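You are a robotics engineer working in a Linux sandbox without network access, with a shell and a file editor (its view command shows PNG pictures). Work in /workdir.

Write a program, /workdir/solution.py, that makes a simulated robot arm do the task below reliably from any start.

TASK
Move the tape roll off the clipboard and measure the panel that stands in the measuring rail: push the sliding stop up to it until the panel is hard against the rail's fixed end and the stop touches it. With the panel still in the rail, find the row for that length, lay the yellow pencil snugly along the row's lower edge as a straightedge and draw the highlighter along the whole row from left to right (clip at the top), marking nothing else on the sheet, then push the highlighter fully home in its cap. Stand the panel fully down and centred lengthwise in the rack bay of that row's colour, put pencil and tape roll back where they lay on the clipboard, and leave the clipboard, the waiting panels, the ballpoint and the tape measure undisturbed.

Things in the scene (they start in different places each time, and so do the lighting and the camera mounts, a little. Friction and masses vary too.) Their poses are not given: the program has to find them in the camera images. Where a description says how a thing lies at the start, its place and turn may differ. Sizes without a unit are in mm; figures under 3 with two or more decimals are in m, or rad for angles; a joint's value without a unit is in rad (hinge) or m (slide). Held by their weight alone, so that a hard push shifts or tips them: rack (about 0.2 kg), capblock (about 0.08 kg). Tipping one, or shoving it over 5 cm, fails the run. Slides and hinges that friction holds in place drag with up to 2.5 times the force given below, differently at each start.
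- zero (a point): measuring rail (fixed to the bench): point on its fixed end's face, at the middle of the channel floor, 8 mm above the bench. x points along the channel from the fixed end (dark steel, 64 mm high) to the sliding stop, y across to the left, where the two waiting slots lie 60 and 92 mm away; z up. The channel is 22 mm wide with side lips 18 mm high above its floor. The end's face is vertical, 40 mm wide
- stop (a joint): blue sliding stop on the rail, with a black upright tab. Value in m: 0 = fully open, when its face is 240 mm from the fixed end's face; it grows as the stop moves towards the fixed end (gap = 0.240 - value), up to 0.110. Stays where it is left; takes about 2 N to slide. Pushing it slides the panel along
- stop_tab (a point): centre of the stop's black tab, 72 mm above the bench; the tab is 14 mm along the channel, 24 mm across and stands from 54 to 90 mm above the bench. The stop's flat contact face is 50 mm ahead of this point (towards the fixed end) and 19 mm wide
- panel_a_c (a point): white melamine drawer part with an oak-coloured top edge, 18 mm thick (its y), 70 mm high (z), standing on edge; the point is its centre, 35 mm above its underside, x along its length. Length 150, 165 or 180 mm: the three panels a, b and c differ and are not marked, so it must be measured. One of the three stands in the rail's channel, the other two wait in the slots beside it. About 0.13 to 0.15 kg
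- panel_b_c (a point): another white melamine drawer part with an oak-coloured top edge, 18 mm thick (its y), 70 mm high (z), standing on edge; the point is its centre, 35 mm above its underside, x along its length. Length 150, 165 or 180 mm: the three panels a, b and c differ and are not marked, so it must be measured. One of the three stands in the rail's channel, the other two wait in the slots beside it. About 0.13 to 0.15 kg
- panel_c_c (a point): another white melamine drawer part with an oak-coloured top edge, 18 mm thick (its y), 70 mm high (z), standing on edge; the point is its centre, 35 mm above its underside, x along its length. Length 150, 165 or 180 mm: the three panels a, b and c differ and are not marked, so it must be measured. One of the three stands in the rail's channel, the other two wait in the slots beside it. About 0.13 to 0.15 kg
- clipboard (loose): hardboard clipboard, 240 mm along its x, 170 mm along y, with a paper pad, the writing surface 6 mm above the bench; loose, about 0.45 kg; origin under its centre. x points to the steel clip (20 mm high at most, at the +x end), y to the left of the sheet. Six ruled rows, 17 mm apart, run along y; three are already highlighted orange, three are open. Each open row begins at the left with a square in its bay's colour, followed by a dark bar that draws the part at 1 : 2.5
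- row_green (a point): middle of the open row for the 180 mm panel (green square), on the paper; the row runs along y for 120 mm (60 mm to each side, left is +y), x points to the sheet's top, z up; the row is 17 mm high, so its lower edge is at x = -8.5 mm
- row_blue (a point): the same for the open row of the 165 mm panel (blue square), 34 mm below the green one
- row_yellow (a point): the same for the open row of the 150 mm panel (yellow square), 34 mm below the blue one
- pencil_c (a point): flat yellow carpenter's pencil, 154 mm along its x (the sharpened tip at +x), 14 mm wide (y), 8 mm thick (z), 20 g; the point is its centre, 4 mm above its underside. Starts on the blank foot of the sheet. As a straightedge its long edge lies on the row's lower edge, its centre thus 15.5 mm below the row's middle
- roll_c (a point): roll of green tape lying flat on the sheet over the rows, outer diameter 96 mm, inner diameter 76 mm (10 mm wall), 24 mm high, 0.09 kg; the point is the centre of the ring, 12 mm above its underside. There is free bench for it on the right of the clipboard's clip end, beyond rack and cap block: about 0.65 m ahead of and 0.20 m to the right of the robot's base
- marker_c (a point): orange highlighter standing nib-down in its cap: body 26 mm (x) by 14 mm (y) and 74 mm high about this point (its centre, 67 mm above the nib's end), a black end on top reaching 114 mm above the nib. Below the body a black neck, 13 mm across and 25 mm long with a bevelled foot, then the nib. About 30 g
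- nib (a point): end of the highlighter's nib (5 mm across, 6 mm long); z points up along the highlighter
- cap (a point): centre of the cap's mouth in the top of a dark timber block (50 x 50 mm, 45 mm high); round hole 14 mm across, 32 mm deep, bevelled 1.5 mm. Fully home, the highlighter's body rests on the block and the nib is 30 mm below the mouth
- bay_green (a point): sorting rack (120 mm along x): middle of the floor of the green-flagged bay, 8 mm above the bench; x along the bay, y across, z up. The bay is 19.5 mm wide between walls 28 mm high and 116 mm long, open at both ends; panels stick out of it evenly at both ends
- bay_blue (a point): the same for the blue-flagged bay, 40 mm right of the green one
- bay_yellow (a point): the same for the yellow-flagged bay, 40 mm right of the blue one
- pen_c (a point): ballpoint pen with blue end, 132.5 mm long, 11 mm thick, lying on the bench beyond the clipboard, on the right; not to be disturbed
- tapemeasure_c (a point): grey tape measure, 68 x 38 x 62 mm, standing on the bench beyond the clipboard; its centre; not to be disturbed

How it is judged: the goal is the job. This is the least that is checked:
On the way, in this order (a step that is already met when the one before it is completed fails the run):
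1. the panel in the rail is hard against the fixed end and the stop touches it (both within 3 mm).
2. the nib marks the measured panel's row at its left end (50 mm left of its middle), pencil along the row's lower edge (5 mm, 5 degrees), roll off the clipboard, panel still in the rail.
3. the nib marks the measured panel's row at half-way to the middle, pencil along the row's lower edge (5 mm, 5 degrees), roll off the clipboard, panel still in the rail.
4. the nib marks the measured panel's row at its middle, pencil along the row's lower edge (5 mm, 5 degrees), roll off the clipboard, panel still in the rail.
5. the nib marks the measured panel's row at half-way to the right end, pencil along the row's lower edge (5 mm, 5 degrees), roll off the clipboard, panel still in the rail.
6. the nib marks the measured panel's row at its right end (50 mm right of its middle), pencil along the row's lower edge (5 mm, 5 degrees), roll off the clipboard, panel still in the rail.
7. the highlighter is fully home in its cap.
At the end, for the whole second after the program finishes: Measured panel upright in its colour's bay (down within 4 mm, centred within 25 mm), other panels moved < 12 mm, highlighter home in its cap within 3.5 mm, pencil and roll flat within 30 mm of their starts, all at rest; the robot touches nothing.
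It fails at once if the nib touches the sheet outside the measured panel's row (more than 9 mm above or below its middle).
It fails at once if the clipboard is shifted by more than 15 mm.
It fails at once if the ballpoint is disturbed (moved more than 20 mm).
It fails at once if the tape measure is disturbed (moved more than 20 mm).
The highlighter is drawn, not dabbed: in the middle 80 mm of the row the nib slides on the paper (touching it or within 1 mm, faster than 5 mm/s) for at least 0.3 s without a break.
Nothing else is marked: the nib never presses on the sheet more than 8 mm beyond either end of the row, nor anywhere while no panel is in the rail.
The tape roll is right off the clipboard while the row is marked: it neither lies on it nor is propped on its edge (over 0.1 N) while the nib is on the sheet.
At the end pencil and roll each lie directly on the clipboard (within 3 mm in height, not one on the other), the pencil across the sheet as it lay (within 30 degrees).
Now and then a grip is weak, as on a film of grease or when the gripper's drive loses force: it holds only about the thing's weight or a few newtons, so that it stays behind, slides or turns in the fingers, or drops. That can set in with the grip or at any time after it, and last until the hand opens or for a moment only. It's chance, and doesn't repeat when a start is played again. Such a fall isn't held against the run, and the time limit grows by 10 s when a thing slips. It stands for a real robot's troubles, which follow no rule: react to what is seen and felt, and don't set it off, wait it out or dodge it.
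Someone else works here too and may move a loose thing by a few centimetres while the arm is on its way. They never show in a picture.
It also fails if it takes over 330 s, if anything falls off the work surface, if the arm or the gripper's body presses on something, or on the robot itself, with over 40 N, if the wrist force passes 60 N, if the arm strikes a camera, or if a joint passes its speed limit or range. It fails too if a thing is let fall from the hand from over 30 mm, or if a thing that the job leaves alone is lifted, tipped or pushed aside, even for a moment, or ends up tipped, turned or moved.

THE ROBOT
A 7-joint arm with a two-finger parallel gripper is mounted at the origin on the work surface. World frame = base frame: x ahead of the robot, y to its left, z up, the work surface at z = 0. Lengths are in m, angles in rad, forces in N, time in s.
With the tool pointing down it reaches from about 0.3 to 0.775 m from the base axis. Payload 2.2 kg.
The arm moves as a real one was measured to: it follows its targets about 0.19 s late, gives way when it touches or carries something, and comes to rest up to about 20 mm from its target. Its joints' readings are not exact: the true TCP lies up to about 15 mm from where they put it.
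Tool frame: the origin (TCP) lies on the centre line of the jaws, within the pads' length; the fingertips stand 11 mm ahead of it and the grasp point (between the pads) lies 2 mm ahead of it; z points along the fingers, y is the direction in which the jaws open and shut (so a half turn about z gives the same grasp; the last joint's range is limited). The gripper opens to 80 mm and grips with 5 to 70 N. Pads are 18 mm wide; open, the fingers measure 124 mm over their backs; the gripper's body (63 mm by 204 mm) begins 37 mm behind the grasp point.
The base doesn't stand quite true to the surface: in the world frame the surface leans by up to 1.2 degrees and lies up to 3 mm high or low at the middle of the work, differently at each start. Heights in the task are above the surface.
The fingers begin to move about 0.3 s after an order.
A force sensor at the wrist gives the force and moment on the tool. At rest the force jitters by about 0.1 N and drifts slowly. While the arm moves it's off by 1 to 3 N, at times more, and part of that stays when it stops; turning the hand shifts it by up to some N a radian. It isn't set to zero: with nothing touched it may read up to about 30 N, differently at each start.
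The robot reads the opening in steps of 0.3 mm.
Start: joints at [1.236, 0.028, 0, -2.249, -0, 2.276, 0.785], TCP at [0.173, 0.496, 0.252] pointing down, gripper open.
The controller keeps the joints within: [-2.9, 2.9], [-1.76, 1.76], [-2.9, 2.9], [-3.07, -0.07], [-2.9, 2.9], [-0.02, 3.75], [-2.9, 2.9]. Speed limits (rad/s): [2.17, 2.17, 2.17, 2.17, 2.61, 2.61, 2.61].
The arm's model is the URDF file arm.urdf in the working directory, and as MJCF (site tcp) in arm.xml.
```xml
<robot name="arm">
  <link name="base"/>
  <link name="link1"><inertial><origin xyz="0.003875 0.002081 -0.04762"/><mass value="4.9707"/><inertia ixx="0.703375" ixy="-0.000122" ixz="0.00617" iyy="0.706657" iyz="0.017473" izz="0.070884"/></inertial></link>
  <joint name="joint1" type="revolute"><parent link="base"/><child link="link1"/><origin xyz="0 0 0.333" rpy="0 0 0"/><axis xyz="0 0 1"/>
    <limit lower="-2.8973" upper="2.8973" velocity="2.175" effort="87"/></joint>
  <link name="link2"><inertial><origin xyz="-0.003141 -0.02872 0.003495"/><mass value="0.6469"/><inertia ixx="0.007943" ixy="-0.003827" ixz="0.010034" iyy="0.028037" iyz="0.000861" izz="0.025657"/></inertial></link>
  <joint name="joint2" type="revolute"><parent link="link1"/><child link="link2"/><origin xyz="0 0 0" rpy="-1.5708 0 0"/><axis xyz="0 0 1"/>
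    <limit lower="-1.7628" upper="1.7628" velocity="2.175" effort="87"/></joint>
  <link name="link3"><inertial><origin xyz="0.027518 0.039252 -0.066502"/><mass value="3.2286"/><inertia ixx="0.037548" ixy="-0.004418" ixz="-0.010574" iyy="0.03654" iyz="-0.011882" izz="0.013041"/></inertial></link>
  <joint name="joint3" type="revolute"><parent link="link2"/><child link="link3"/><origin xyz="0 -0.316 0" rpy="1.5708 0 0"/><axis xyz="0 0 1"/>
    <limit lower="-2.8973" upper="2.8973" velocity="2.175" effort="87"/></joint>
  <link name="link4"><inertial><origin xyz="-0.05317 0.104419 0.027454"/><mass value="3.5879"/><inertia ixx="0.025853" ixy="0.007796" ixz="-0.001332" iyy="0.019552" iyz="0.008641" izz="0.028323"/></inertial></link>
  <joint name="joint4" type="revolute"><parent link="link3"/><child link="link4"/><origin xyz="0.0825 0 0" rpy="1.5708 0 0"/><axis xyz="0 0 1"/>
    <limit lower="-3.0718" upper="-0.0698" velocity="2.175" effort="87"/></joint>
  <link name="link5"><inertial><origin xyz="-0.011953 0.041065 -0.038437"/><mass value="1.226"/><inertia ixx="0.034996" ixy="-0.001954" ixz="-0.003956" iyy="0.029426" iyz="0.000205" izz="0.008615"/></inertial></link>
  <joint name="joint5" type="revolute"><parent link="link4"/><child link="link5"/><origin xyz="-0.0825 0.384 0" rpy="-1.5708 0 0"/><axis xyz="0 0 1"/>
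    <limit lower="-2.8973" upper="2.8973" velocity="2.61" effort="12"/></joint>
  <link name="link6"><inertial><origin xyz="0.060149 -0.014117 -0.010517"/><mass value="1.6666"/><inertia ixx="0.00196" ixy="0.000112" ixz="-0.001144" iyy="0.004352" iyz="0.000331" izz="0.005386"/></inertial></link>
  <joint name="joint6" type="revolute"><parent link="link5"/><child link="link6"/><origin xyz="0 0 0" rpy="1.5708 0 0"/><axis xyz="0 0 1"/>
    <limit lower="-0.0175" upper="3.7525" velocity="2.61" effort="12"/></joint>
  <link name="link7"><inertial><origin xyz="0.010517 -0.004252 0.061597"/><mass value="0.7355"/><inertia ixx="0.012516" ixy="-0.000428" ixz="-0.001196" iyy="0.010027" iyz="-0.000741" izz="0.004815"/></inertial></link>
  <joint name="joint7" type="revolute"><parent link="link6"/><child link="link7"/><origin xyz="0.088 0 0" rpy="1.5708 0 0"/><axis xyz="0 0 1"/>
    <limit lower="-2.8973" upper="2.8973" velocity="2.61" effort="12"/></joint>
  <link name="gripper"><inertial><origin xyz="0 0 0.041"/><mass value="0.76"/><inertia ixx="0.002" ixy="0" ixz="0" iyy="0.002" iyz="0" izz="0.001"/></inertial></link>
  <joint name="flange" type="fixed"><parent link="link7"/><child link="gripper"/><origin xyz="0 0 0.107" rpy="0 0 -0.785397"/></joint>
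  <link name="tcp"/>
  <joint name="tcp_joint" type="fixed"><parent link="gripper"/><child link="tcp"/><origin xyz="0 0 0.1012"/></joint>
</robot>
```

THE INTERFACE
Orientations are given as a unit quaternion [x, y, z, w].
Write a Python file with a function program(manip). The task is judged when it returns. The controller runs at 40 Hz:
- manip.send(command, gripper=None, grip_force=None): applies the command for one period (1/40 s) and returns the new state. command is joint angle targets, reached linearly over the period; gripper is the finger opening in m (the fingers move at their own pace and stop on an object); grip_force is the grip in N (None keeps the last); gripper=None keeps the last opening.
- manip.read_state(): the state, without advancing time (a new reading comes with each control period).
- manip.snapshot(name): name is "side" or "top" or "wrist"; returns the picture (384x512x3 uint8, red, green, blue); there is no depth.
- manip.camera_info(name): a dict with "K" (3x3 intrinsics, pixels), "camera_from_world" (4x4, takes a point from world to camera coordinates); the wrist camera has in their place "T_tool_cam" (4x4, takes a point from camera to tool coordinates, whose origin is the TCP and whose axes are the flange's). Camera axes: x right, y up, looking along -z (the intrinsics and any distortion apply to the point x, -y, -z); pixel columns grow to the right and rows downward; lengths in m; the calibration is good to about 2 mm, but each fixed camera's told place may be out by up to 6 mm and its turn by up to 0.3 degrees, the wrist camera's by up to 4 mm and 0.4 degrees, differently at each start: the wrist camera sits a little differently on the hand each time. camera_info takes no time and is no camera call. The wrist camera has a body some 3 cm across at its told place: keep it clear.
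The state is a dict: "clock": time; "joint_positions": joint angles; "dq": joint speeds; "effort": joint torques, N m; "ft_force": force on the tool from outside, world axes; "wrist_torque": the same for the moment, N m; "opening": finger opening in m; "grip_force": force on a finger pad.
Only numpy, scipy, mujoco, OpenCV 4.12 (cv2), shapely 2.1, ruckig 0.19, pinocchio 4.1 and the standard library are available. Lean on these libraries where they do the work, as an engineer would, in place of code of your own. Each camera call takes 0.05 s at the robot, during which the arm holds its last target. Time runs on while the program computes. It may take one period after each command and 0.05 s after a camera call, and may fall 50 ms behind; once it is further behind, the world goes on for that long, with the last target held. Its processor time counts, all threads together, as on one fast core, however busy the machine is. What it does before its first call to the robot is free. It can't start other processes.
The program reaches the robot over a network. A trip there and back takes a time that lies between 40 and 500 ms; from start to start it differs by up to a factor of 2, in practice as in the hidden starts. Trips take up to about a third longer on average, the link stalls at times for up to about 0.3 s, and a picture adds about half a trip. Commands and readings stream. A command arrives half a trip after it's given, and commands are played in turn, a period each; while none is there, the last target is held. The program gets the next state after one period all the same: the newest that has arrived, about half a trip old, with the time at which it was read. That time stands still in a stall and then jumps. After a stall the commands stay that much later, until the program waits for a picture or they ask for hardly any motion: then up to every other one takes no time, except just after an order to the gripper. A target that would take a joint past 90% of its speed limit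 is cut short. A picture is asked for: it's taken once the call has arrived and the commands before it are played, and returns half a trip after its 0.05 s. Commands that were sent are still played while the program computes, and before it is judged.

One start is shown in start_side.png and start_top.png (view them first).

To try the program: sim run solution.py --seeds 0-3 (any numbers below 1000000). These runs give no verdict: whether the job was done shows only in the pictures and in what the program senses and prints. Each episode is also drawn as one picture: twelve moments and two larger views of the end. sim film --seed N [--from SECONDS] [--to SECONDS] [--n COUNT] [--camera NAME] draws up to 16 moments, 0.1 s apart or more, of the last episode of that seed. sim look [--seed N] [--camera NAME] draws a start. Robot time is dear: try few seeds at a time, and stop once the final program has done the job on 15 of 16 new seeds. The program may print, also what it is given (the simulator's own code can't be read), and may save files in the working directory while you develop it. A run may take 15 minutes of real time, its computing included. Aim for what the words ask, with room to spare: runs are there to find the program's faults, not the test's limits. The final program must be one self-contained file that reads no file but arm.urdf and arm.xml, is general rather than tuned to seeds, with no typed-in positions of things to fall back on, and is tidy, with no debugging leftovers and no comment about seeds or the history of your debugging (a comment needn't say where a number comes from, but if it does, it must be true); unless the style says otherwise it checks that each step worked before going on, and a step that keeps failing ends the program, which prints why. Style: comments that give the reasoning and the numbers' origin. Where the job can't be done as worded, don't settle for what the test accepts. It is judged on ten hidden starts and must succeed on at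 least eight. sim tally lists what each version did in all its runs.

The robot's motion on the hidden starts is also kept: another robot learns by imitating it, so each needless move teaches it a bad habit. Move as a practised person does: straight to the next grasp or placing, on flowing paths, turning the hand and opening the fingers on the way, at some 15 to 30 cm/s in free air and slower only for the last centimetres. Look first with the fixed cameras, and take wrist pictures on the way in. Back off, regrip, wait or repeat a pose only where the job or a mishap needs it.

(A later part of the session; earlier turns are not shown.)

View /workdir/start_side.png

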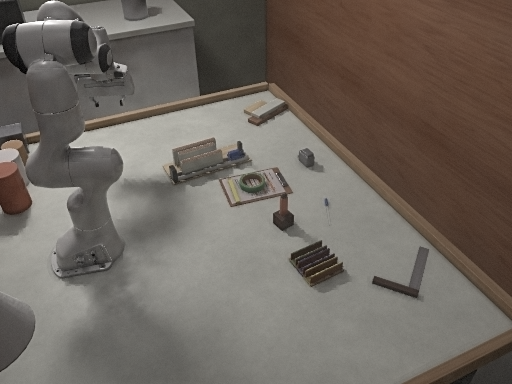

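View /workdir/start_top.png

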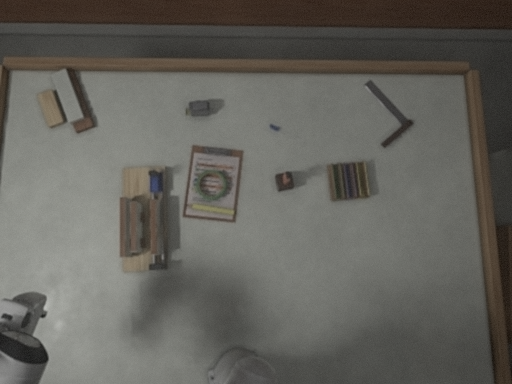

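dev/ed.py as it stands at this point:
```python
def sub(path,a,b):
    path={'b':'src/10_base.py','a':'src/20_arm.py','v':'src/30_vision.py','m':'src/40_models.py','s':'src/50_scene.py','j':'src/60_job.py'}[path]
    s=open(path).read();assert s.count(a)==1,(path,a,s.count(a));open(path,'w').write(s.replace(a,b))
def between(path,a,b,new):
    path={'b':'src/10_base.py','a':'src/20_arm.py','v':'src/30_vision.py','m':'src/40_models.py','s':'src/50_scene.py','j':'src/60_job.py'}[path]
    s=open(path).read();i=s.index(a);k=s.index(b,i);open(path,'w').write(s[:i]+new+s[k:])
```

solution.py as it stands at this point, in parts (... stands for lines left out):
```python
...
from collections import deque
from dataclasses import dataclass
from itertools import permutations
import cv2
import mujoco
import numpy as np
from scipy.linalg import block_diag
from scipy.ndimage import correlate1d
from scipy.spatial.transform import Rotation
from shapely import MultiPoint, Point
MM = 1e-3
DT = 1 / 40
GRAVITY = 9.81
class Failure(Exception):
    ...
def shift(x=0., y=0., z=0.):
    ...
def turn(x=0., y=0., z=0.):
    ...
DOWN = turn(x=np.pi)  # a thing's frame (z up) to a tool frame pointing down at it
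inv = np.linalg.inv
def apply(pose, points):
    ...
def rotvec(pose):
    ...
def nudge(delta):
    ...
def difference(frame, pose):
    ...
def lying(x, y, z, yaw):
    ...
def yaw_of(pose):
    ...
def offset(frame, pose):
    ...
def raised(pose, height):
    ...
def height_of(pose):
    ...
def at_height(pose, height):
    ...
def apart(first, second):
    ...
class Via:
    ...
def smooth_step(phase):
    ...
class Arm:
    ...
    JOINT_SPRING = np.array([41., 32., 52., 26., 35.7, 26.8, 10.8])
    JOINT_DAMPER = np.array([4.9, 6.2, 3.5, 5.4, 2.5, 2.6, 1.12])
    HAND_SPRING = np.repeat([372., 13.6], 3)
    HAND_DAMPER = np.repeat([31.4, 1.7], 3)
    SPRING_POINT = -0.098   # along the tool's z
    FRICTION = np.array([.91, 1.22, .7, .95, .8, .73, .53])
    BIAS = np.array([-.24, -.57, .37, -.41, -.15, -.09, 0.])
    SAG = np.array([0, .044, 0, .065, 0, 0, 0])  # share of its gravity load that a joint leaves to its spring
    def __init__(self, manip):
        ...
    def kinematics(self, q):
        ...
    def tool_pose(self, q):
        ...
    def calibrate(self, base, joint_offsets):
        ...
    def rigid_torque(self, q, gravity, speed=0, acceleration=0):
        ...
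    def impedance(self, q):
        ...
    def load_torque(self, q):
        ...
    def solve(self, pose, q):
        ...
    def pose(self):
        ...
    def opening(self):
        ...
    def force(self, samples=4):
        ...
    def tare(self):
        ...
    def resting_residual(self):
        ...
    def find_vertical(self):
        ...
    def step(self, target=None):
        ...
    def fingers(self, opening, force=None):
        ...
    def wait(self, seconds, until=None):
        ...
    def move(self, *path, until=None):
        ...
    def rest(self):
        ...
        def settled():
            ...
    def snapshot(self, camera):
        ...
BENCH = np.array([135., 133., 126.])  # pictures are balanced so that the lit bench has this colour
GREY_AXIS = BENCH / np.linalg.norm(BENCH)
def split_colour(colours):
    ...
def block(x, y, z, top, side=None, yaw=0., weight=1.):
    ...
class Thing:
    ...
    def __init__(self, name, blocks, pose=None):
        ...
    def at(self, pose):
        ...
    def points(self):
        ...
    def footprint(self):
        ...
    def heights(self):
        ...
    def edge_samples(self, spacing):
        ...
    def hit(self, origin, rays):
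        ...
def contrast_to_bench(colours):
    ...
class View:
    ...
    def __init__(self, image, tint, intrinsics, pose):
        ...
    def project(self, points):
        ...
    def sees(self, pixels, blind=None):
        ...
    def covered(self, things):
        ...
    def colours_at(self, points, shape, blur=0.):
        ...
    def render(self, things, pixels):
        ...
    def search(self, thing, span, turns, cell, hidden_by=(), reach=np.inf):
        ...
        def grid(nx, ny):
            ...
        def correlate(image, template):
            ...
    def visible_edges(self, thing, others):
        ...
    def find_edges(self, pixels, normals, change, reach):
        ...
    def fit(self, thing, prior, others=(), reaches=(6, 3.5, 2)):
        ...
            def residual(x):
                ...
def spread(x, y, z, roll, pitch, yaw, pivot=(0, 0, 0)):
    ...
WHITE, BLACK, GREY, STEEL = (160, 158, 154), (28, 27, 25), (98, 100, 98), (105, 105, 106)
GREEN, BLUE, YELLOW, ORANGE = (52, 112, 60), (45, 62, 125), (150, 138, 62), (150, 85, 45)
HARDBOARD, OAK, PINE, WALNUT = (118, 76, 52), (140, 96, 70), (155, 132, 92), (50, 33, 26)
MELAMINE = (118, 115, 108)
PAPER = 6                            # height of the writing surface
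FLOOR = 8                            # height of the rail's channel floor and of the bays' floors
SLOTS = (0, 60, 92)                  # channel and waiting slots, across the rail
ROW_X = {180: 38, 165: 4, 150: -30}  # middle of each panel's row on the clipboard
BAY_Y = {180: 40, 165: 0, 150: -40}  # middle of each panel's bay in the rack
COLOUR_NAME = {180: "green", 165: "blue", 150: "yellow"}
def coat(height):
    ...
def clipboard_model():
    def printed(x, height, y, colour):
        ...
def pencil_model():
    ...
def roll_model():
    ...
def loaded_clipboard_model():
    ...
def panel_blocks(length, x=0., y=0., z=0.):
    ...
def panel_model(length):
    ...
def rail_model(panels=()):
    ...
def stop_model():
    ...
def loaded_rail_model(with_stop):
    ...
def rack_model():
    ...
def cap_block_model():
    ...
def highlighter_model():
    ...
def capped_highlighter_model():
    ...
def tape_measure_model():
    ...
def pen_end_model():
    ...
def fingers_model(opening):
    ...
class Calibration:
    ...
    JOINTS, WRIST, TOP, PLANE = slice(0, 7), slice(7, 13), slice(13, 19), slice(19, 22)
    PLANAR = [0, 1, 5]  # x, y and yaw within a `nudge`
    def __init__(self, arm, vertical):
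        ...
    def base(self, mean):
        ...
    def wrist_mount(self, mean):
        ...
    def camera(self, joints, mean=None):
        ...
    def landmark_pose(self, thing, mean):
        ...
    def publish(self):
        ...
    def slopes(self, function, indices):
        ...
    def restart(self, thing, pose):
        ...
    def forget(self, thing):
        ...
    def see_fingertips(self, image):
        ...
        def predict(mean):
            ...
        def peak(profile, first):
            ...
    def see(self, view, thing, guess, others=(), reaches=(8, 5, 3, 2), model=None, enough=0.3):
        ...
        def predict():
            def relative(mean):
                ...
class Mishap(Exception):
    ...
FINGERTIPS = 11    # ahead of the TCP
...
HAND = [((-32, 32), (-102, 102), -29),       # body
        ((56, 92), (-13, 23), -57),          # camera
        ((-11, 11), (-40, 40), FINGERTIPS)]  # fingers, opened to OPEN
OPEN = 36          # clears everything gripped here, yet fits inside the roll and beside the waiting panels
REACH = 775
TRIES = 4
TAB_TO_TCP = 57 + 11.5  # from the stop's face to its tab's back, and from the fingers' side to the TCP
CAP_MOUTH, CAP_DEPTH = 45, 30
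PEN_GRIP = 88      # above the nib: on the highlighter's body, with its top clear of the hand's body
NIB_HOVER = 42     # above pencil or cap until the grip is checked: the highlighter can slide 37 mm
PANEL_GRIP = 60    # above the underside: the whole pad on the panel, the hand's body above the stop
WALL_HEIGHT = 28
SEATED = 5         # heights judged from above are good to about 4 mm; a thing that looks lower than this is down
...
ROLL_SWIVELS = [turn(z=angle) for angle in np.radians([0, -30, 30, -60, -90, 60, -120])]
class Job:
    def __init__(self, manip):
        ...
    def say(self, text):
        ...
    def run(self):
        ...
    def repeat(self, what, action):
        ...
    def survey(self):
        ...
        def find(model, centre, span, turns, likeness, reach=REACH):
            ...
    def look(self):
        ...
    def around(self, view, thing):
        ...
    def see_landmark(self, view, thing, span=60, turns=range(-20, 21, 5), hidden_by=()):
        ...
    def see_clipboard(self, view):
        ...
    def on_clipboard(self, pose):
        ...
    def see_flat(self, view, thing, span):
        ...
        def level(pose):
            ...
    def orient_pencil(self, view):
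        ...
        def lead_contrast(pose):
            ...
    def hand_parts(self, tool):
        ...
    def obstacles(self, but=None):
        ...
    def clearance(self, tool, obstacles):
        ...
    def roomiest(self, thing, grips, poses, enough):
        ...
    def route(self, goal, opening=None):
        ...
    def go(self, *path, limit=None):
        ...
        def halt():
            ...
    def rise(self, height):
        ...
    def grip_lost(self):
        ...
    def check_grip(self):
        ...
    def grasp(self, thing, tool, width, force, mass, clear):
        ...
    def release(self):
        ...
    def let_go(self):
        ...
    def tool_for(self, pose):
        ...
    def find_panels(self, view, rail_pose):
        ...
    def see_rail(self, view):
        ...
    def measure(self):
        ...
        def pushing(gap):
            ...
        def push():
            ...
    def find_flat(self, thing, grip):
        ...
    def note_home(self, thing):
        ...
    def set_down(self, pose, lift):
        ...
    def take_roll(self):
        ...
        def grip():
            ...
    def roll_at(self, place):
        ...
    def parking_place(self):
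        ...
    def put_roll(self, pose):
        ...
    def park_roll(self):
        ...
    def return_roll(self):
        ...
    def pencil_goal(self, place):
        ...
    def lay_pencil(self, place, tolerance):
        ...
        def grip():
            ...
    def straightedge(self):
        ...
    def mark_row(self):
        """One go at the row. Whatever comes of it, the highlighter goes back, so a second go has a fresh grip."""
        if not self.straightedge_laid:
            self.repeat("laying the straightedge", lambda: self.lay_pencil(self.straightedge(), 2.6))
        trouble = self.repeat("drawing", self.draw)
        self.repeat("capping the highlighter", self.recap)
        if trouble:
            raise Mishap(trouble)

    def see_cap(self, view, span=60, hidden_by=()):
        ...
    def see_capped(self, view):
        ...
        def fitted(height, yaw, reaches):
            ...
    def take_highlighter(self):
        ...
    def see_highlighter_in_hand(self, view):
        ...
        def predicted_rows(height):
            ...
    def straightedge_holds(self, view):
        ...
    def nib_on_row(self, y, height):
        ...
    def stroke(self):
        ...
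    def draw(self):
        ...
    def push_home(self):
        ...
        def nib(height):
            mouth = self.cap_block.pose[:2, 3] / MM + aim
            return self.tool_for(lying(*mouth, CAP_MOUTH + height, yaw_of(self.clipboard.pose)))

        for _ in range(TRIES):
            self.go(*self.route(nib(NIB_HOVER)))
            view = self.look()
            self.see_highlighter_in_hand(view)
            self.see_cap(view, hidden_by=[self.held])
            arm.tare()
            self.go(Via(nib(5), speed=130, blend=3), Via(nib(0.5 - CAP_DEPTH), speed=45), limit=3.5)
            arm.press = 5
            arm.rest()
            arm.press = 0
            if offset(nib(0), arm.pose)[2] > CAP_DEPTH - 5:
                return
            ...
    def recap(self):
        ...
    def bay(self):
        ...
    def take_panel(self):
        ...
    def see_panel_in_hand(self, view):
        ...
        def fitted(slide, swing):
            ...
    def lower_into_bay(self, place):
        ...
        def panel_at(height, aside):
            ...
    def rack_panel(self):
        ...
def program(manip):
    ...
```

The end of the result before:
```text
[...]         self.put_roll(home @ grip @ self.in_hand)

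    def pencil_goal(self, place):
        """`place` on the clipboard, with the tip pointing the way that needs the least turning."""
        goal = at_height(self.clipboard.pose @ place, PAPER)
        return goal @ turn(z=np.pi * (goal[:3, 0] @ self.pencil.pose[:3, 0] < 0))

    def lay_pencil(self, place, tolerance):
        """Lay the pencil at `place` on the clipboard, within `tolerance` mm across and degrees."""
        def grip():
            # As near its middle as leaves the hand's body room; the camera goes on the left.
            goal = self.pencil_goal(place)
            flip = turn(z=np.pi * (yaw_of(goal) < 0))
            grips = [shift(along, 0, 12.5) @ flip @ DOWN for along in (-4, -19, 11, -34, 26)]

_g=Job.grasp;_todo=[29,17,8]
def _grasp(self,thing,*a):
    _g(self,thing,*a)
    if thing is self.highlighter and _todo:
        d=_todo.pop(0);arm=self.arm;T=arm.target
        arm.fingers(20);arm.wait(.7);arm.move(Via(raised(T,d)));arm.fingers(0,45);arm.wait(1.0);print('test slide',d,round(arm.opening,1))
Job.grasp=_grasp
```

```bash
cd /workdir && cat > dev/p.py <<'E'
from ed import *
sub('j','''self.lay_pencil(self.straightedge(), 2.6))
''','''self.lay_pencil(self.straightedge(), 2.6))
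            self.straightedge_laid = True
''')
sub('j','''            if offset(nib(0), arm.pose)[2] > CAP_DEPTH - 5:
''','''            if offset(nib(0), arm.pose)[2] > CAP_DEPTH - 9:  # the rim would have stopped it within 6 mm
''')
E
python3 dev/p.py; cat src/*.py > solution.py; awk 'length>120' solution.py; python3 -m py_compile solution.py && sim run solution.py --seeds 500-503
```

```text
seed 500: ran (72.41 s, 2.08 s of it while the program computed)
  peaks (forces smoothed over 0.04 s; joint_speed as a share of its limit): {'wrist_N': 14.63, 'joint_speed': 0.64}; upsets: ['rack was moved 22 mm at 15.0 s']
  printed:
      8.6 s  stop home with 14 N at 165.3 mm: 165 mm panel, blue
     17.9 s  tape roll lies on the bench, 2.6 mm from its place
     24.4 s  pencil lies -0.3 mm across, -0.1 mm along, -0.1 degrees from its place
     36.4 s  stroke pressed with 3.6 to 2.7 N, ending +1.4 mm short
     42.2 s  highlighter home, seen +2.0 mm up
     55.4 s  panel in the blue bay, -1.3 mm from its middle, -2.0 mm up
     62.8 s  pencil lies -0.5 mm across, +0.2 mm along, -0.1 degrees from its place
     70.9 s  tape roll lies on the clipboard, 3.0 mm from its place
     70.9 s  done
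seed 501: ran (72.98 s, 2.12 s of it while the program computed)
  peaks (forces smoothed over 0.04 s; joint_speed as a share of its limit): {'wrist_N': 13.95, 'joint_speed': 0.65}
  printed:
      8.5 s  stop home with 14 N at 180.5 mm: 180 mm panel, green
     17.2 s  tape roll lies on the bench, 1.7 mm from its place
     23.8 s  pencil lies +0.1 mm across, -0.4 mm along, -0.2 degrees from its place
     36.1 s  stroke pressed with 3.3 to 2.7 N, ending +0.9 mm short
     42.3 s  highlighter home, seen +1.1 mm up
     56.6 s  panel in the green bay, -2.7 mm from its middle, -4.9 mm up
     63.9 s  pencil lies -0.3 mm across, +0.2 mm along, +0.0 degrees from its place
     71.5 s  tape roll lies on the clipboard, 1.6 mm from its place
     71.5 s  done
seed 502: ran (78.83 s, 2.13 s of it while the program computed)
  peaks (forces smoothed over 0.04 s; joint_speed as a share of its limit): {'wrist_N': 16.12, 'joint_speed': 0.65}; upsets: ['rack was moved 20 mm at 16.2 s']
  printed:
      9.5 s  stop home with 13 N at 166.7 mm: 165 mm panel, blue
     18.3 s  tape roll lies on the bench, 3.1 mm from its place
     25.1 s  pencil lies -0.7 mm across, -0.5 mm along, +0.0 degrees from its place
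     37.8 s  stroke pressed with 3.4 to 2.5 N, ending +0.9 mm short
     42.2 s  the highlighter caught on the cap's rim
     47.8 s  highlighter home, seen +0.6 mm up
     62.4 s  panel in the blue bay, -1.0 mm from its middle, -2.2 mm up
     70.0 s  pencil lies -0.8 mm across, -0.1 mm along, +0.1 degrees from its place
     77.3 s  tape roll lies on the clipboard, 1.5 mm from its place
     77.3 s  done
seed 503: ran (72.48 s, 2.02 s of it while the program computed)
  peaks (forces smoothed over 0.04 s; joint_speed as a share of its limit): {'wrist_N': 14.33, 'joint_speed': 0.66}
  printed:
      8.0 s  stop home with 13 N at 166.1 mm: 165 mm panel, blue
     16.4 s  tape roll lies on the bench, 1.4 mm from its place
     23.0 s  pencil lies +0.9 mm across, +0.3 mm along, -0.2 degrees from its place
     35.4 s  stroke pressed with 3.3 to 3.0 N, ending +1.3 mm short
     41.9 s  highlighter home, seen +2.0 mm up
     56.0 s  panel in the blue bay, -1.0 mm from its middle, -2.1 mm up
     63.8 s  pencil lies +0.1 mm across, +0.3 mm along, +0.1 degrees from its place
     71.0 s  tape roll lies on the clipboard, 0.6 mm from its place
     71.0 s  done
seed 500 drawn, picture: /workdir/pics/film_98_500.png
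seed 501 drawn, picture: /workdir/pics/film_98_501.png
seed 502 drawn, picture: /workdir/pics/film_98_502.png
seed 503 drawn, picture: /workdir/pics/film_98_503.png
4 run
```

```bash
cd /workdir && sim run solution.py --seeds 504-507; sim run solution.py --seeds 508-511
```

View /workdir/pics/film_98_502.png

```text
seed 504: ran (71.51 s, 2.04 s of it while the program computed)
  peaks (forces smoothed over 0.04 s; joint_speed as a share of its limit): {'wrist_N': 13.05, 'joint_speed': 0.65}
  printed:
      7.9 s  stop home with 11 N at 164.1 mm: 165 mm panel, blue
     16.3 s  tape roll lies on the bench, 2.2 mm from its place
     22.9 s  pencil lies +0.3 mm across, -0.1 mm along, -0.1 degrees from its place
     35.0 s  stroke pressed with 2.8 to 3.7 N, ending +2.5 mm short
     41.5 s  highlighter home, seen -0.1 mm up
     55.4 s  panel in the blue bay, +2.6 mm from its middle, +1.5 mm up
     62.9 s  pencil lies +0.2 mm across, +0.3 mm along, -0.2 degrees from its place
     70.0 s  tape roll lies on the clipboard, 1.2 mm from its place
     70.0 s  done
seed 505: ran (77.33 s, 1.96 s of it while the program computed)
  peaks (forces smoothed over 0.04 s; joint_speed as a share of its limit): {'wrist_N': 15.28, 'joint_speed': 0.65}
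  printed:
      9.5 s  stop home with 15 N at 181.2 mm: 180 mm panel, green
     19.6 s  tape roll lies on the bench, 0.6 mm from its place
     27.1 s  pencil lies -0.1 mm across, +0.2 mm along, -0.0 degrees from its place
     39.4 s  stroke pressed with 1.4 to 1.8 N, ending +0.7 mm short
     45.6 s  highlighter home, seen +1.2 mm up
     58.4 s  panel in the green bay, -3.3 mm from its middle, -4.9 mm up
     66.2 s  pencil lies -0.6 mm across, +0.0 mm along, +0.1 degrees from its place
     75.8 s  tape roll lies on the clipboard, 2.2 mm from its place
     75.8 s  done
seed 506: ran (76.29 s, 2.0 s of it while the program computed)
  peaks (forces smoothed over 0.04 s; joint_speed as a share of its limit): {'wrist_N': 12.92, 'joint_speed': 0.65}; upsets: ['rack was moved 34 mm at 15.5 s']
  printed:
      8.9 s  stop home with 12 N at 164.2 mm: 165 mm panel, blue
     18.4 s  tape roll lies on the bench, 1.5 mm from its place
     25.2 s  pencil lies -0.2 mm across, -0.4 mm along, -0.1 degrees from its place
     37.4 s  stroke pressed with 2.3 to 1.9 N, ending +0.3 mm short
     43.9 s  highlighter home, seen -0.5 mm up
     58.9 s  panel in the blue bay, -0.3 mm from its middle, -2.5 mm up
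     66.8 s  pencil lies -0.0 mm across, +0.3 mm along, +0.0 degrees from its place
     74.8 s  tape roll lies on the clipboard, 1.7 mm from its place
     74.8 s  done
seed 507: ran (73.32 s, 2.1 s of it while the program computed)
  peaks (forces smoothed over 0.04 s; joint_speed as a share of its limit): {'wrist_N': 15.22, 'joint_speed': 0.61}
  printed:
      8.1 s  stop home with 14 N at 167.0 mm: 165 mm panel, blue
     17.7 s  tape roll lies on the bench, 0.8 mm from its place
     24.9 s  pencil lies -0.3 mm across, +0.4 mm along, -0.1 degrees from its place
     36.8 s  stroke pressed with 3.9 to 3.2 N, ending +1.1 mm short
     42.5 s  highlighter home, seen +2.7 mm up
     55.3 s  panel in the blue bay, -0.1 mm from its middle, -2.6 mm up
     62.8 s  pencil lies -0.7 mm across, +0.1 mm along, -0.0 degrees from its place
     71.8 s  tape roll lies on the clipboard, 0.5 mm from its place
     71.8 s  done
seed 504 drawn, picture: /workdir/pics/film_102_504.png
seed 505 drawn, picture: /workdir/pics/film_102_505.png
seed 506 drawn, picture: /workdir/pics/film_102_506.png
seed 507 drawn, picture: /workdir/pics/film_102_507.png
4 run
seed 508: ran (76.24 s, 1.91 s of it while the program computed)
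  peaks (forces smoothed over 0.04 s; joint_speed as a share of its limit): {'wrist_N': 13.75, 'joint_speed': 0.62}; upsets: ['rack was moved 34 mm at 53.1 s']
  printed:
      9.5 s  stop home with 13 N at 150.4 mm: 150 mm panel, yellow
     19.1 s  tape roll lies on the bench, 0.3 mm from its place
     25.9 s  pencil lies -0.4 mm across, +0.1 mm along, -0.1 degrees from its place
     38.2 s  stroke pressed with 3.9 to 2.8 N, ending +1.0 mm short
     44.3 s  highlighter home, seen +1.9 mm up
     58.5 s  panel in the yellow bay, -1.1 mm from its middle, -2.6 mm up
     66.3 s  pencil lies -0.3 mm across, +0.1 mm along, +0.0 degrees from its place
     74.8 s  tape roll lies on the clipboard, 0.2 mm from its place
     74.8 s  done
seed 509: ran (75.48 s, 1.88 s of it while the program computed)
  peaks (forces smoothed over 0.04 s; joint_speed as a share of its limit): {'wrist_N': 14.74, 'joint_speed': 0.62}
  printed:
      9.7 s  stop home with 14 N at 150.8 mm: 150 mm panel, yellow
     18.4 s  tape roll lies on the bench, 0.5 mm from its place
     24.9 s  pencil lies +0.8 mm across, -8.2 mm along, +0.0 degrees from its place
     37.6 s  stroke pressed with 3.4 to 2.6 N, ending +1.2 mm short
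     44.2 s  highlighter home, seen -0.9 mm up
     58.6 s  panel in the yellow bay, -2.1 mm from its middle, -2.6 mm up
     66.6 s  pencil lies +0.5 mm across, -0.7 mm along, -0.1 degrees from its place
     74.0 s  tape roll lies on the clipboard, 0.2 mm from its place
     74.0 s  done
seed 510: ran (75.75 s, 1.92 s of it while the program computed)
  peaks (forces smoothed over 0.04 s; joint_speed as a share of its limit): {'wrist_N': 14.33, 'joint_speed': 0.61}
  printed:
      8.3 s  stop home with 13 N at 165.1 mm: 165 mm panel, blue
     17.8 s  tape roll lies on the bench, 0.6 mm from its place
     25.2 s  pencil lies -0.3 mm across, +0.3 mm along, +0.1 degrees from its place
     37.0 s  stroke pressed with 0.9 to 2.0 N, ending +0.5 mm short
     43.2 s  highlighter home, seen +1.5 mm up
     57.1 s  panel in the blue bay, -0.8 mm from its middle, -2.4 mm up
     65.1 s  pencil lies -0.4 mm across, -0.1 mm along, +0.1 degrees from its place
     74.2 s  tape roll lies on the clipboard, 0.3 mm from its place
     74.2 s  done
seed 511: ran (74.01 s, 2.01 s of it while the program computed)
  peaks (forces smoothed over 0.04 s; joint_speed as a share of its limit): {'wrist_N': 14.47, 'joint_speed': 0.66}
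  printed:
      9.3 s  stop home with 13 N at 179.1 mm: 180 mm panel, green
     18.0 s  tape roll lies on the bench, 1.2 mm from its place
     24.7 s  pencil lies +0.3 mm across, +0.3 mm along, -0.1 degrees from its place
     37.5 s  stroke pressed with 3.4 to 2.9 N, ending +1.9 mm short
     43.9 s  highlighter home, seen -0.7 mm up
     57.3 s  panel in the green bay, +3.1 mm from its middle, -6.1 mm up
     65.3 s  pencil lies -0.0 mm across, +9.2 mm along, +0.4 degrees from its place
     72.5 s  tape roll lies on the clipboard, 1.0 mm from its place
     72.5 s  done
seed 508 drawn, picture: /workdir/pics/film_106_508.png
seed 509 drawn, picture: /workdir/pics/film_106_509.png
seed 510 drawn, picture: /workdir/pics/film_106_510.png
seed 511 drawn, picture: /workdir/pics/film_106_511.png
4 run
```

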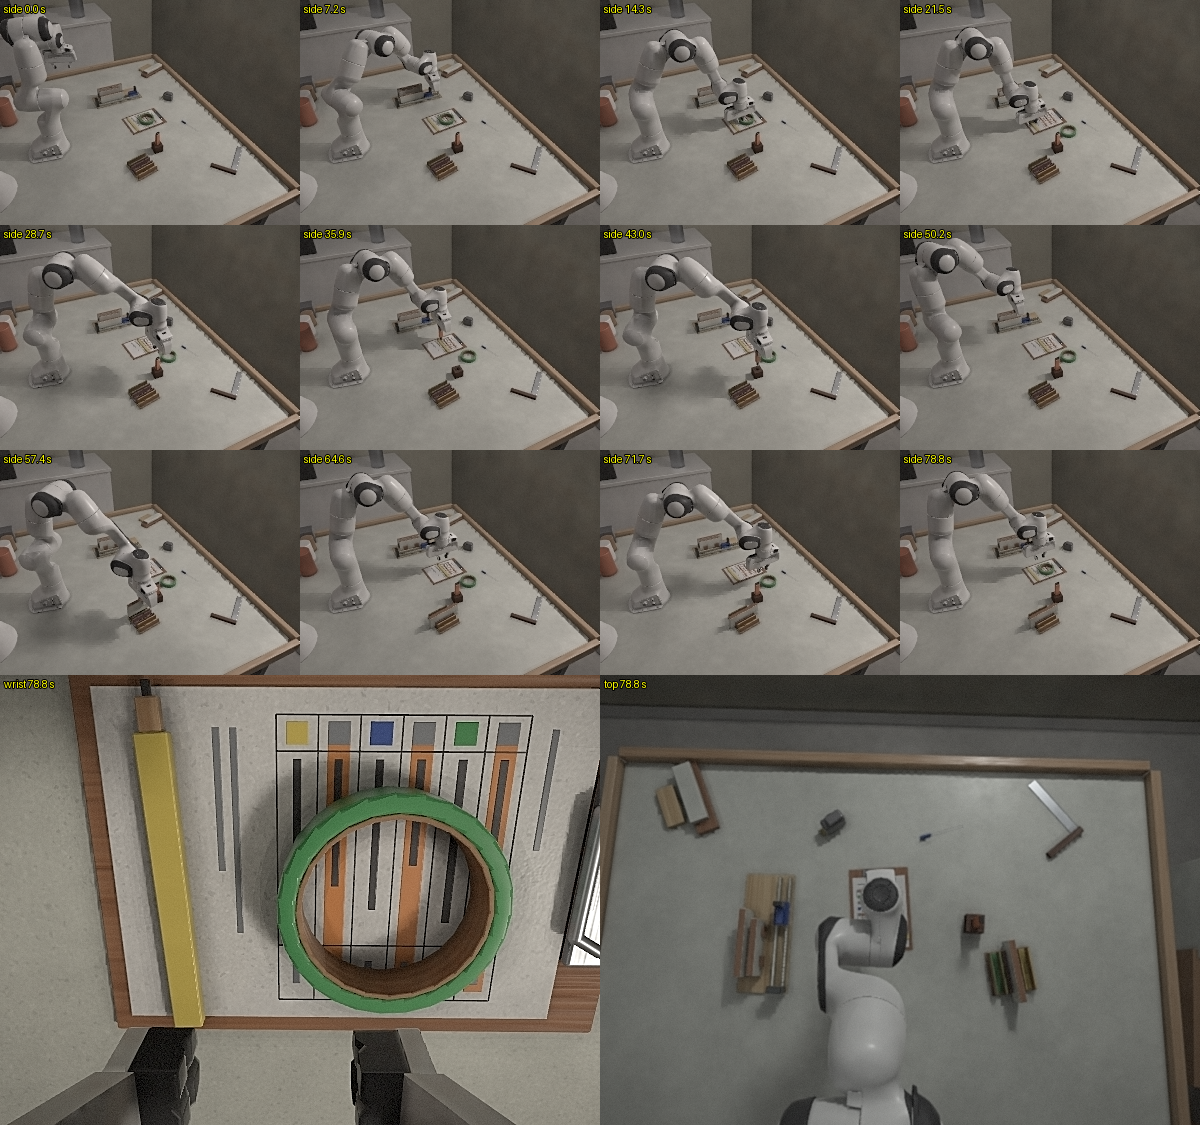

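```bash
cd /workdir && sim run solution.py --seeds 512-515; sim tally | tail -25
```

```text
seed 512: ran (76.64 s, 1.89 s of it while the program computed)
  peaks (forces smoothed over 0.04 s; joint_speed as a share of its limit): {'wrist_N': 13.88, 'joint_speed': 0.65}
  printed:
      8.7 s  stop home with 12 N at 165.7 mm: 165 mm panel, blue
     17.5 s  tape roll lies on the bench, 2.6 mm from its place
     24.4 s  pencil lies -0.3 mm across, +0.2 mm along, -0.2 degrees from its place
     37.3 s  stroke pressed with 3.9 to 2.9 N, ending +1.3 mm short
     44.1 s  highlighter home, seen +0.4 mm up
     59.4 s  panel in the blue bay, -1.5 mm from its middle, -2.0 mm up
     67.4 s  pencil lies -0.1 mm across, +0.3 mm along, +0.1 degrees from its place
     75.2 s  tape roll lies on the clipboard, 3.4 mm from its place
     75.2 s  done
seed 513: ran (77.98 s, 2.01 s of it while the program computed)
  peaks (forces smoothed over 0.04 s; joint_speed as a share of its limit): {'wrist_N': 13.73, 'joint_speed': 0.65}; upsets: ['rack was moved 31 mm at 52.5 s']
  printed:
      8.5 s  stop home with 13 N at 180.5 mm: 180 mm panel, green
     18.4 s  tape roll lies on the bench, 0.9 mm from its place
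     26.2 s  pencil lies -0.1 mm across, -0.5 mm along, -0.1 degrees from its place
     38.7 s  stroke pressed with 3.8 to 2.9 N, ending +1.3 mm short
     44.8 s  highlighter home, seen +1.4 mm up
     53.9 s  the panel has slid -4 mm and turned 0 degrees
     58.6 s  panel in the green bay, +4.6 mm from its middle, -4.0 mm up
     66.6 s  pencil lies -0.8 mm across, -0.5 mm along, -0.1 degrees from its place
     76.5 s  tape roll lies on the clipboard, 0.8 mm from its place
     76.5 s  done
seed 514: ran (77.13 s, 1.98 s of it while the program computed)
  peaks (forces smoothed over 0.04 s; joint_speed as a share of its limit): {'wrist_N': 14.21, 'joint_speed': 0.65}
  printed:
      9.4 s  stop home with 13 N at 164.9 mm: 165 mm panel, blue
     18.9 s  tape roll lies on the bench, 3.6 mm from its place
     25.8 s  pencil lies -0.2 mm across, +0.1 mm along, -0.0 degrees from its place
     38.2 s  stroke pressed with 2.1 to 1.6 N, ending +0.2 mm short
     44.3 s  highlighter home, seen -1.9 mm up
     58.5 s  panel in the blue bay, -1.9 mm from its middle, -1.7 mm up
     66.8 s  pencil lies -0.6 mm across, -0.1 mm along, +0.1 degrees from its place
     75.6 s  tape roll lies on the clipboard, 1.0 mm from its place
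     75.6 s  done
seed 515: ran (73.09 s, 1.92 s of it while the program computed)
  peaks (forces smoothed over 0.04 s; joint_speed as a share of its limit): {'wrist_N': 13.37, 'joint_speed': 0.65}
  printed:
      8.5 s  stop home with 13 N at 178.8 mm: 180 mm panel, green
     16.8 s  tape roll lies on the bench, 2.2 mm from its place
     23.4 s  pencil lies +0.0 mm across, -0.0 mm along, -0.1 degrees from its place
     35.8 s  stroke pressed with 1.1 to 2.0 N, ending +0.4 mm short
     42.2 s  highlighter home, seen +1.7 mm up
     56.5 s  panel in the green bay, -3.0 mm from its middle, -5.0 mm up
     64.4 s  pencil lies -0.2 mm across, +0.5 mm along, +0.1 degrees from its place
     71.6 s  tape roll lies on the clipboard, 0.4 mm from its place
     71.6 s  done
seed 512 drawn, picture: /workdir/pics/film_110_512.png
seed 513 drawn, picture: /workdir/pics/film_110_513.png
seed 514 drawn, picture: /workdir/pics/film_110_514.png
seed 515 drawn, picture: /workdir/pics/film_110_515.png
4 run
versions 1-36: 59 runs
version 37, dev/logged_22.py: 1 runs, on seeds 22; peak wrist force 15 N, highest fall 0 mm, largest shift of a thing to be left alone 1 mm
version 38, solution.py: 4 runs, on seeds 100-103; peak wrist force 15 N, highest fall 0 mm, largest shift of a thing to be left alone 196 mm
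version 39, dev/logged_100.py: 1 runs, on seeds 100; peak wrist force 15 N, highest fall 0 mm, largest shift of a thing to be left alone 1 mm
version 40, dev/logged_weak.py: 1 runs, on seeds 23; peak wrist force 13 N, highest fall 0 mm, largest shift of a thing to be left alone 3 mm
version 41, solution.py: 4 runs, on seeds 200-203; peak wrist force 15 N, highest fall 0 mm, largest shift of a thing to be left alone 10 mm
version 42, dev/logged_short.py: 1 runs, on seeds 202; peak wrist force 14 N, highest fall 0 mm, largest shift of a thing to be left alone 243 mm
version 43, solution.py: 4 runs, on seeds 300-303; peak wrist force 15 N, highest fall 0 mm, largest shift of a thing to be left alone 191 mm
version 44, dev/logged_302.py: 1 runs, on seeds 302; peak wrist force 14 N, highest fall 0 mm, largest shift of a thing to be left alone 1 mm
version 45, dev/logged_301.py: 1 runs, on seeds 301; peak wrist force 15 N, highest fall 0 mm, largest shift of a thing to be left alone 2 mm
version 46, solution.py: 16 runs, on seeds 400-415; peak wrist force 17 N, highest fall 1 mm, largest shift of a thing to be left alone 178 mm
version 47, dev/logged_slide.py: 1 runs, on seeds 412; peak wrist force 14 N, highest fall 0 mm, largest shift of a thing to be left alone 3 mm
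version 48, solution.py as it stands: 16 runs, on seeds 500-515; peak wrist force 16 N, highest fall 0 mm, largest shift of a thing to be left alone 4 mm
```

```bash
cd /workdir && python3 - <<'E'
import cv2,glob,numpy as np
fs=[sorted(glob.glob(f'pics/film_*_{s}.png'))[-1] for s in range(500,516)]
T=[]
for f,s in zip(fs,range(500,516)):
    im=cv2.imread(f); t=im[790:1080,660:1140].copy(); t=cv2.convertScaleAbs(t,alpha=1.25)
    w=cv2.resize(im[675:,:600],(160,120)); t[-120:,160:320]=w
    cv2.putText(t,str(s),(4,18),0,.6,(0,255,255),2); T.append(t)
cv2.imwrite('dev/v.png',np.vstack([np.hstack(T[i:i+4]) for i in range(0,16,4)]))
E
cat src/*.py | cmp - solution.py; grep -n -i -E "seed|debug|open\(|pickle|imwrite" solution.py; head -30 solution.py
```

View /workdir/dev/v.png

```text
"""Measure a panel in its rail, highlight its row on the clipboard, and rack it.

The top camera finds everything roughly. Before each grasp and placing the wrist camera takes one
picture on the way in; box models of the things are fitted to its edges. The same fits calibrate
the arm and the cameras as the job goes on. Contacts are judged by force, and every step is
checked before the next begins.

Poses are 4x4 matrices in metres over the bench; plain numbers are in mm unless noted.
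"""
from collections import deque
from dataclasses import dataclass
from itertools import permutations

import cv2
import mujoco
import numpy as np
from scipy.linalg import block_diag
from scipy.ndimage import correlate1d
from scipy.spatial.transform import Rotation
from shapely import MultiPoint, Point

MM = 1e-3
DT = 1 / 40
GRAVITY = 9.81


class Failure(Exception):
    """A step that cannot be completed; the message says why."""
```

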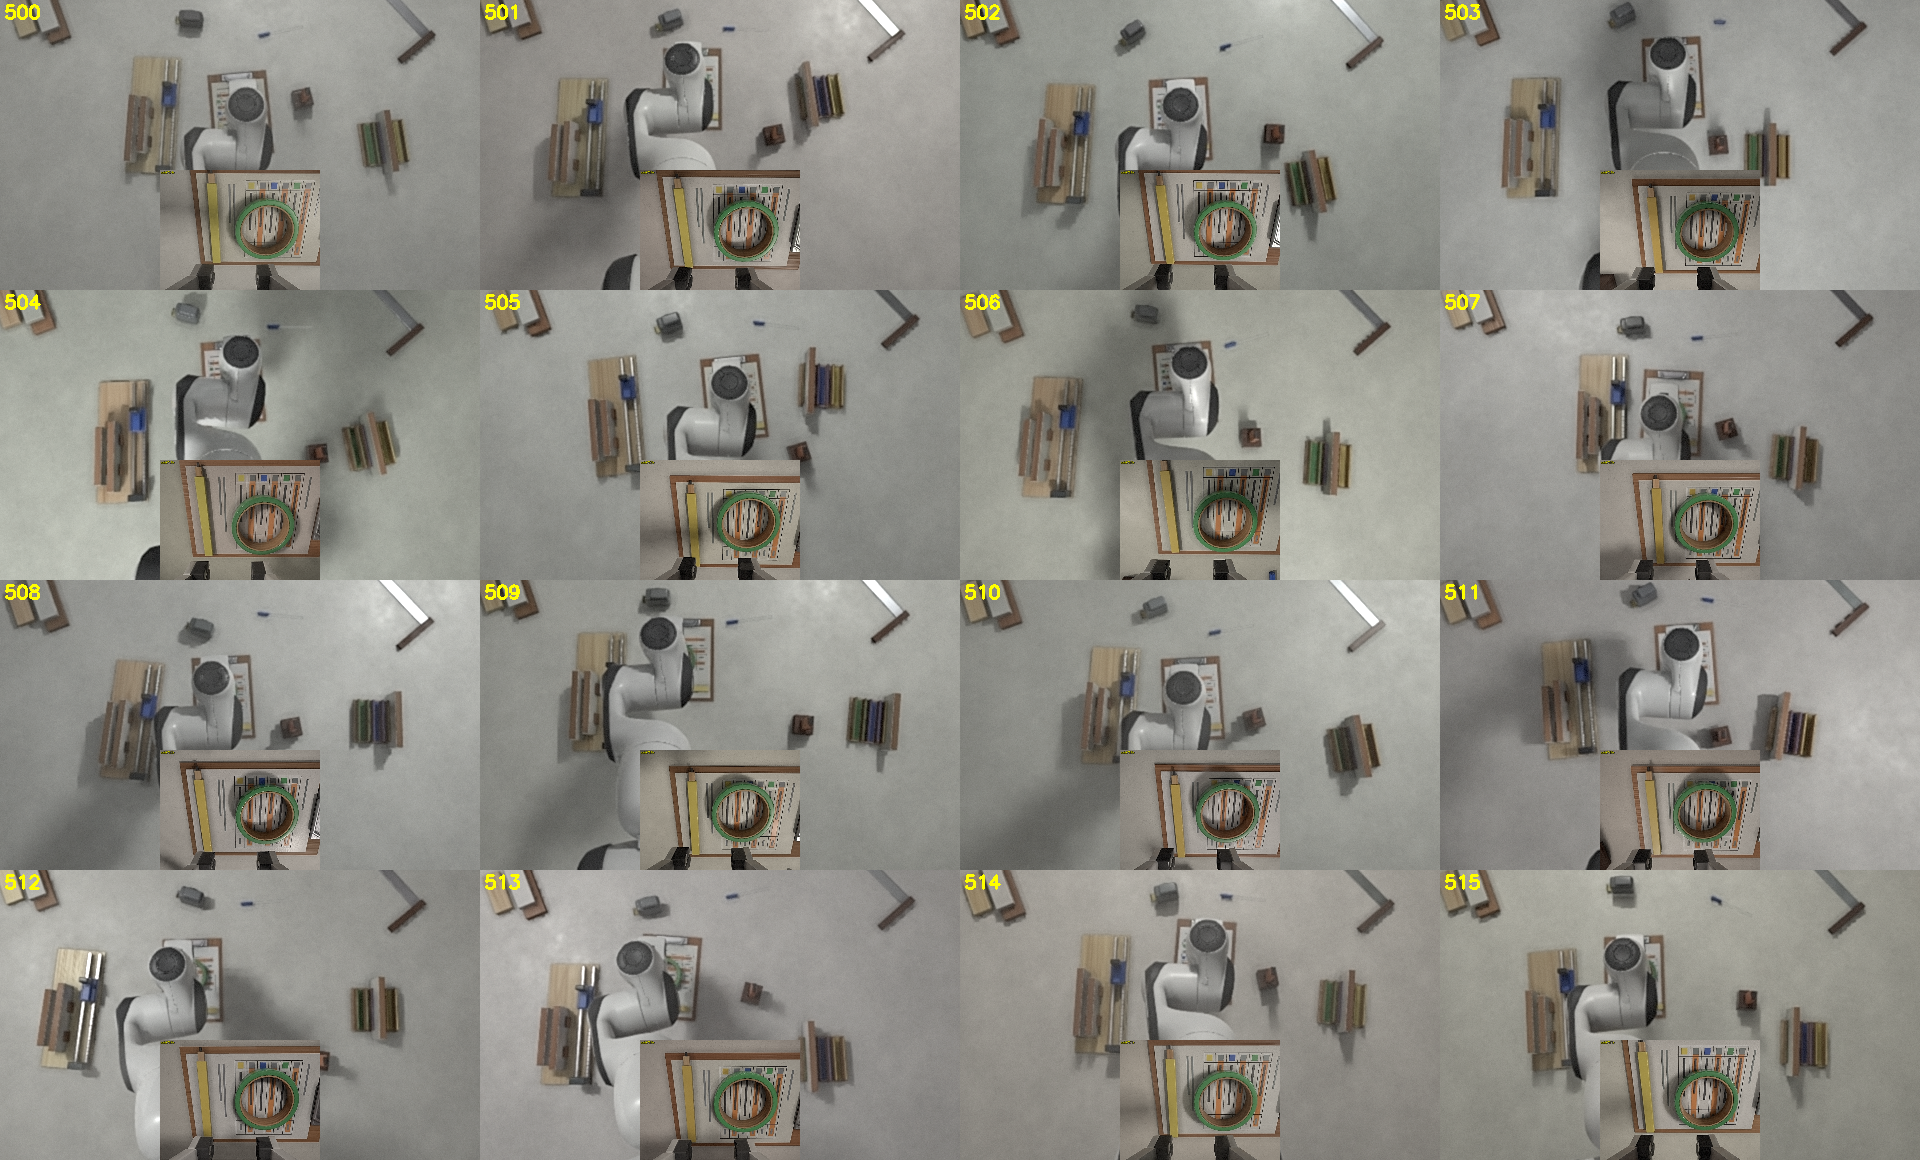

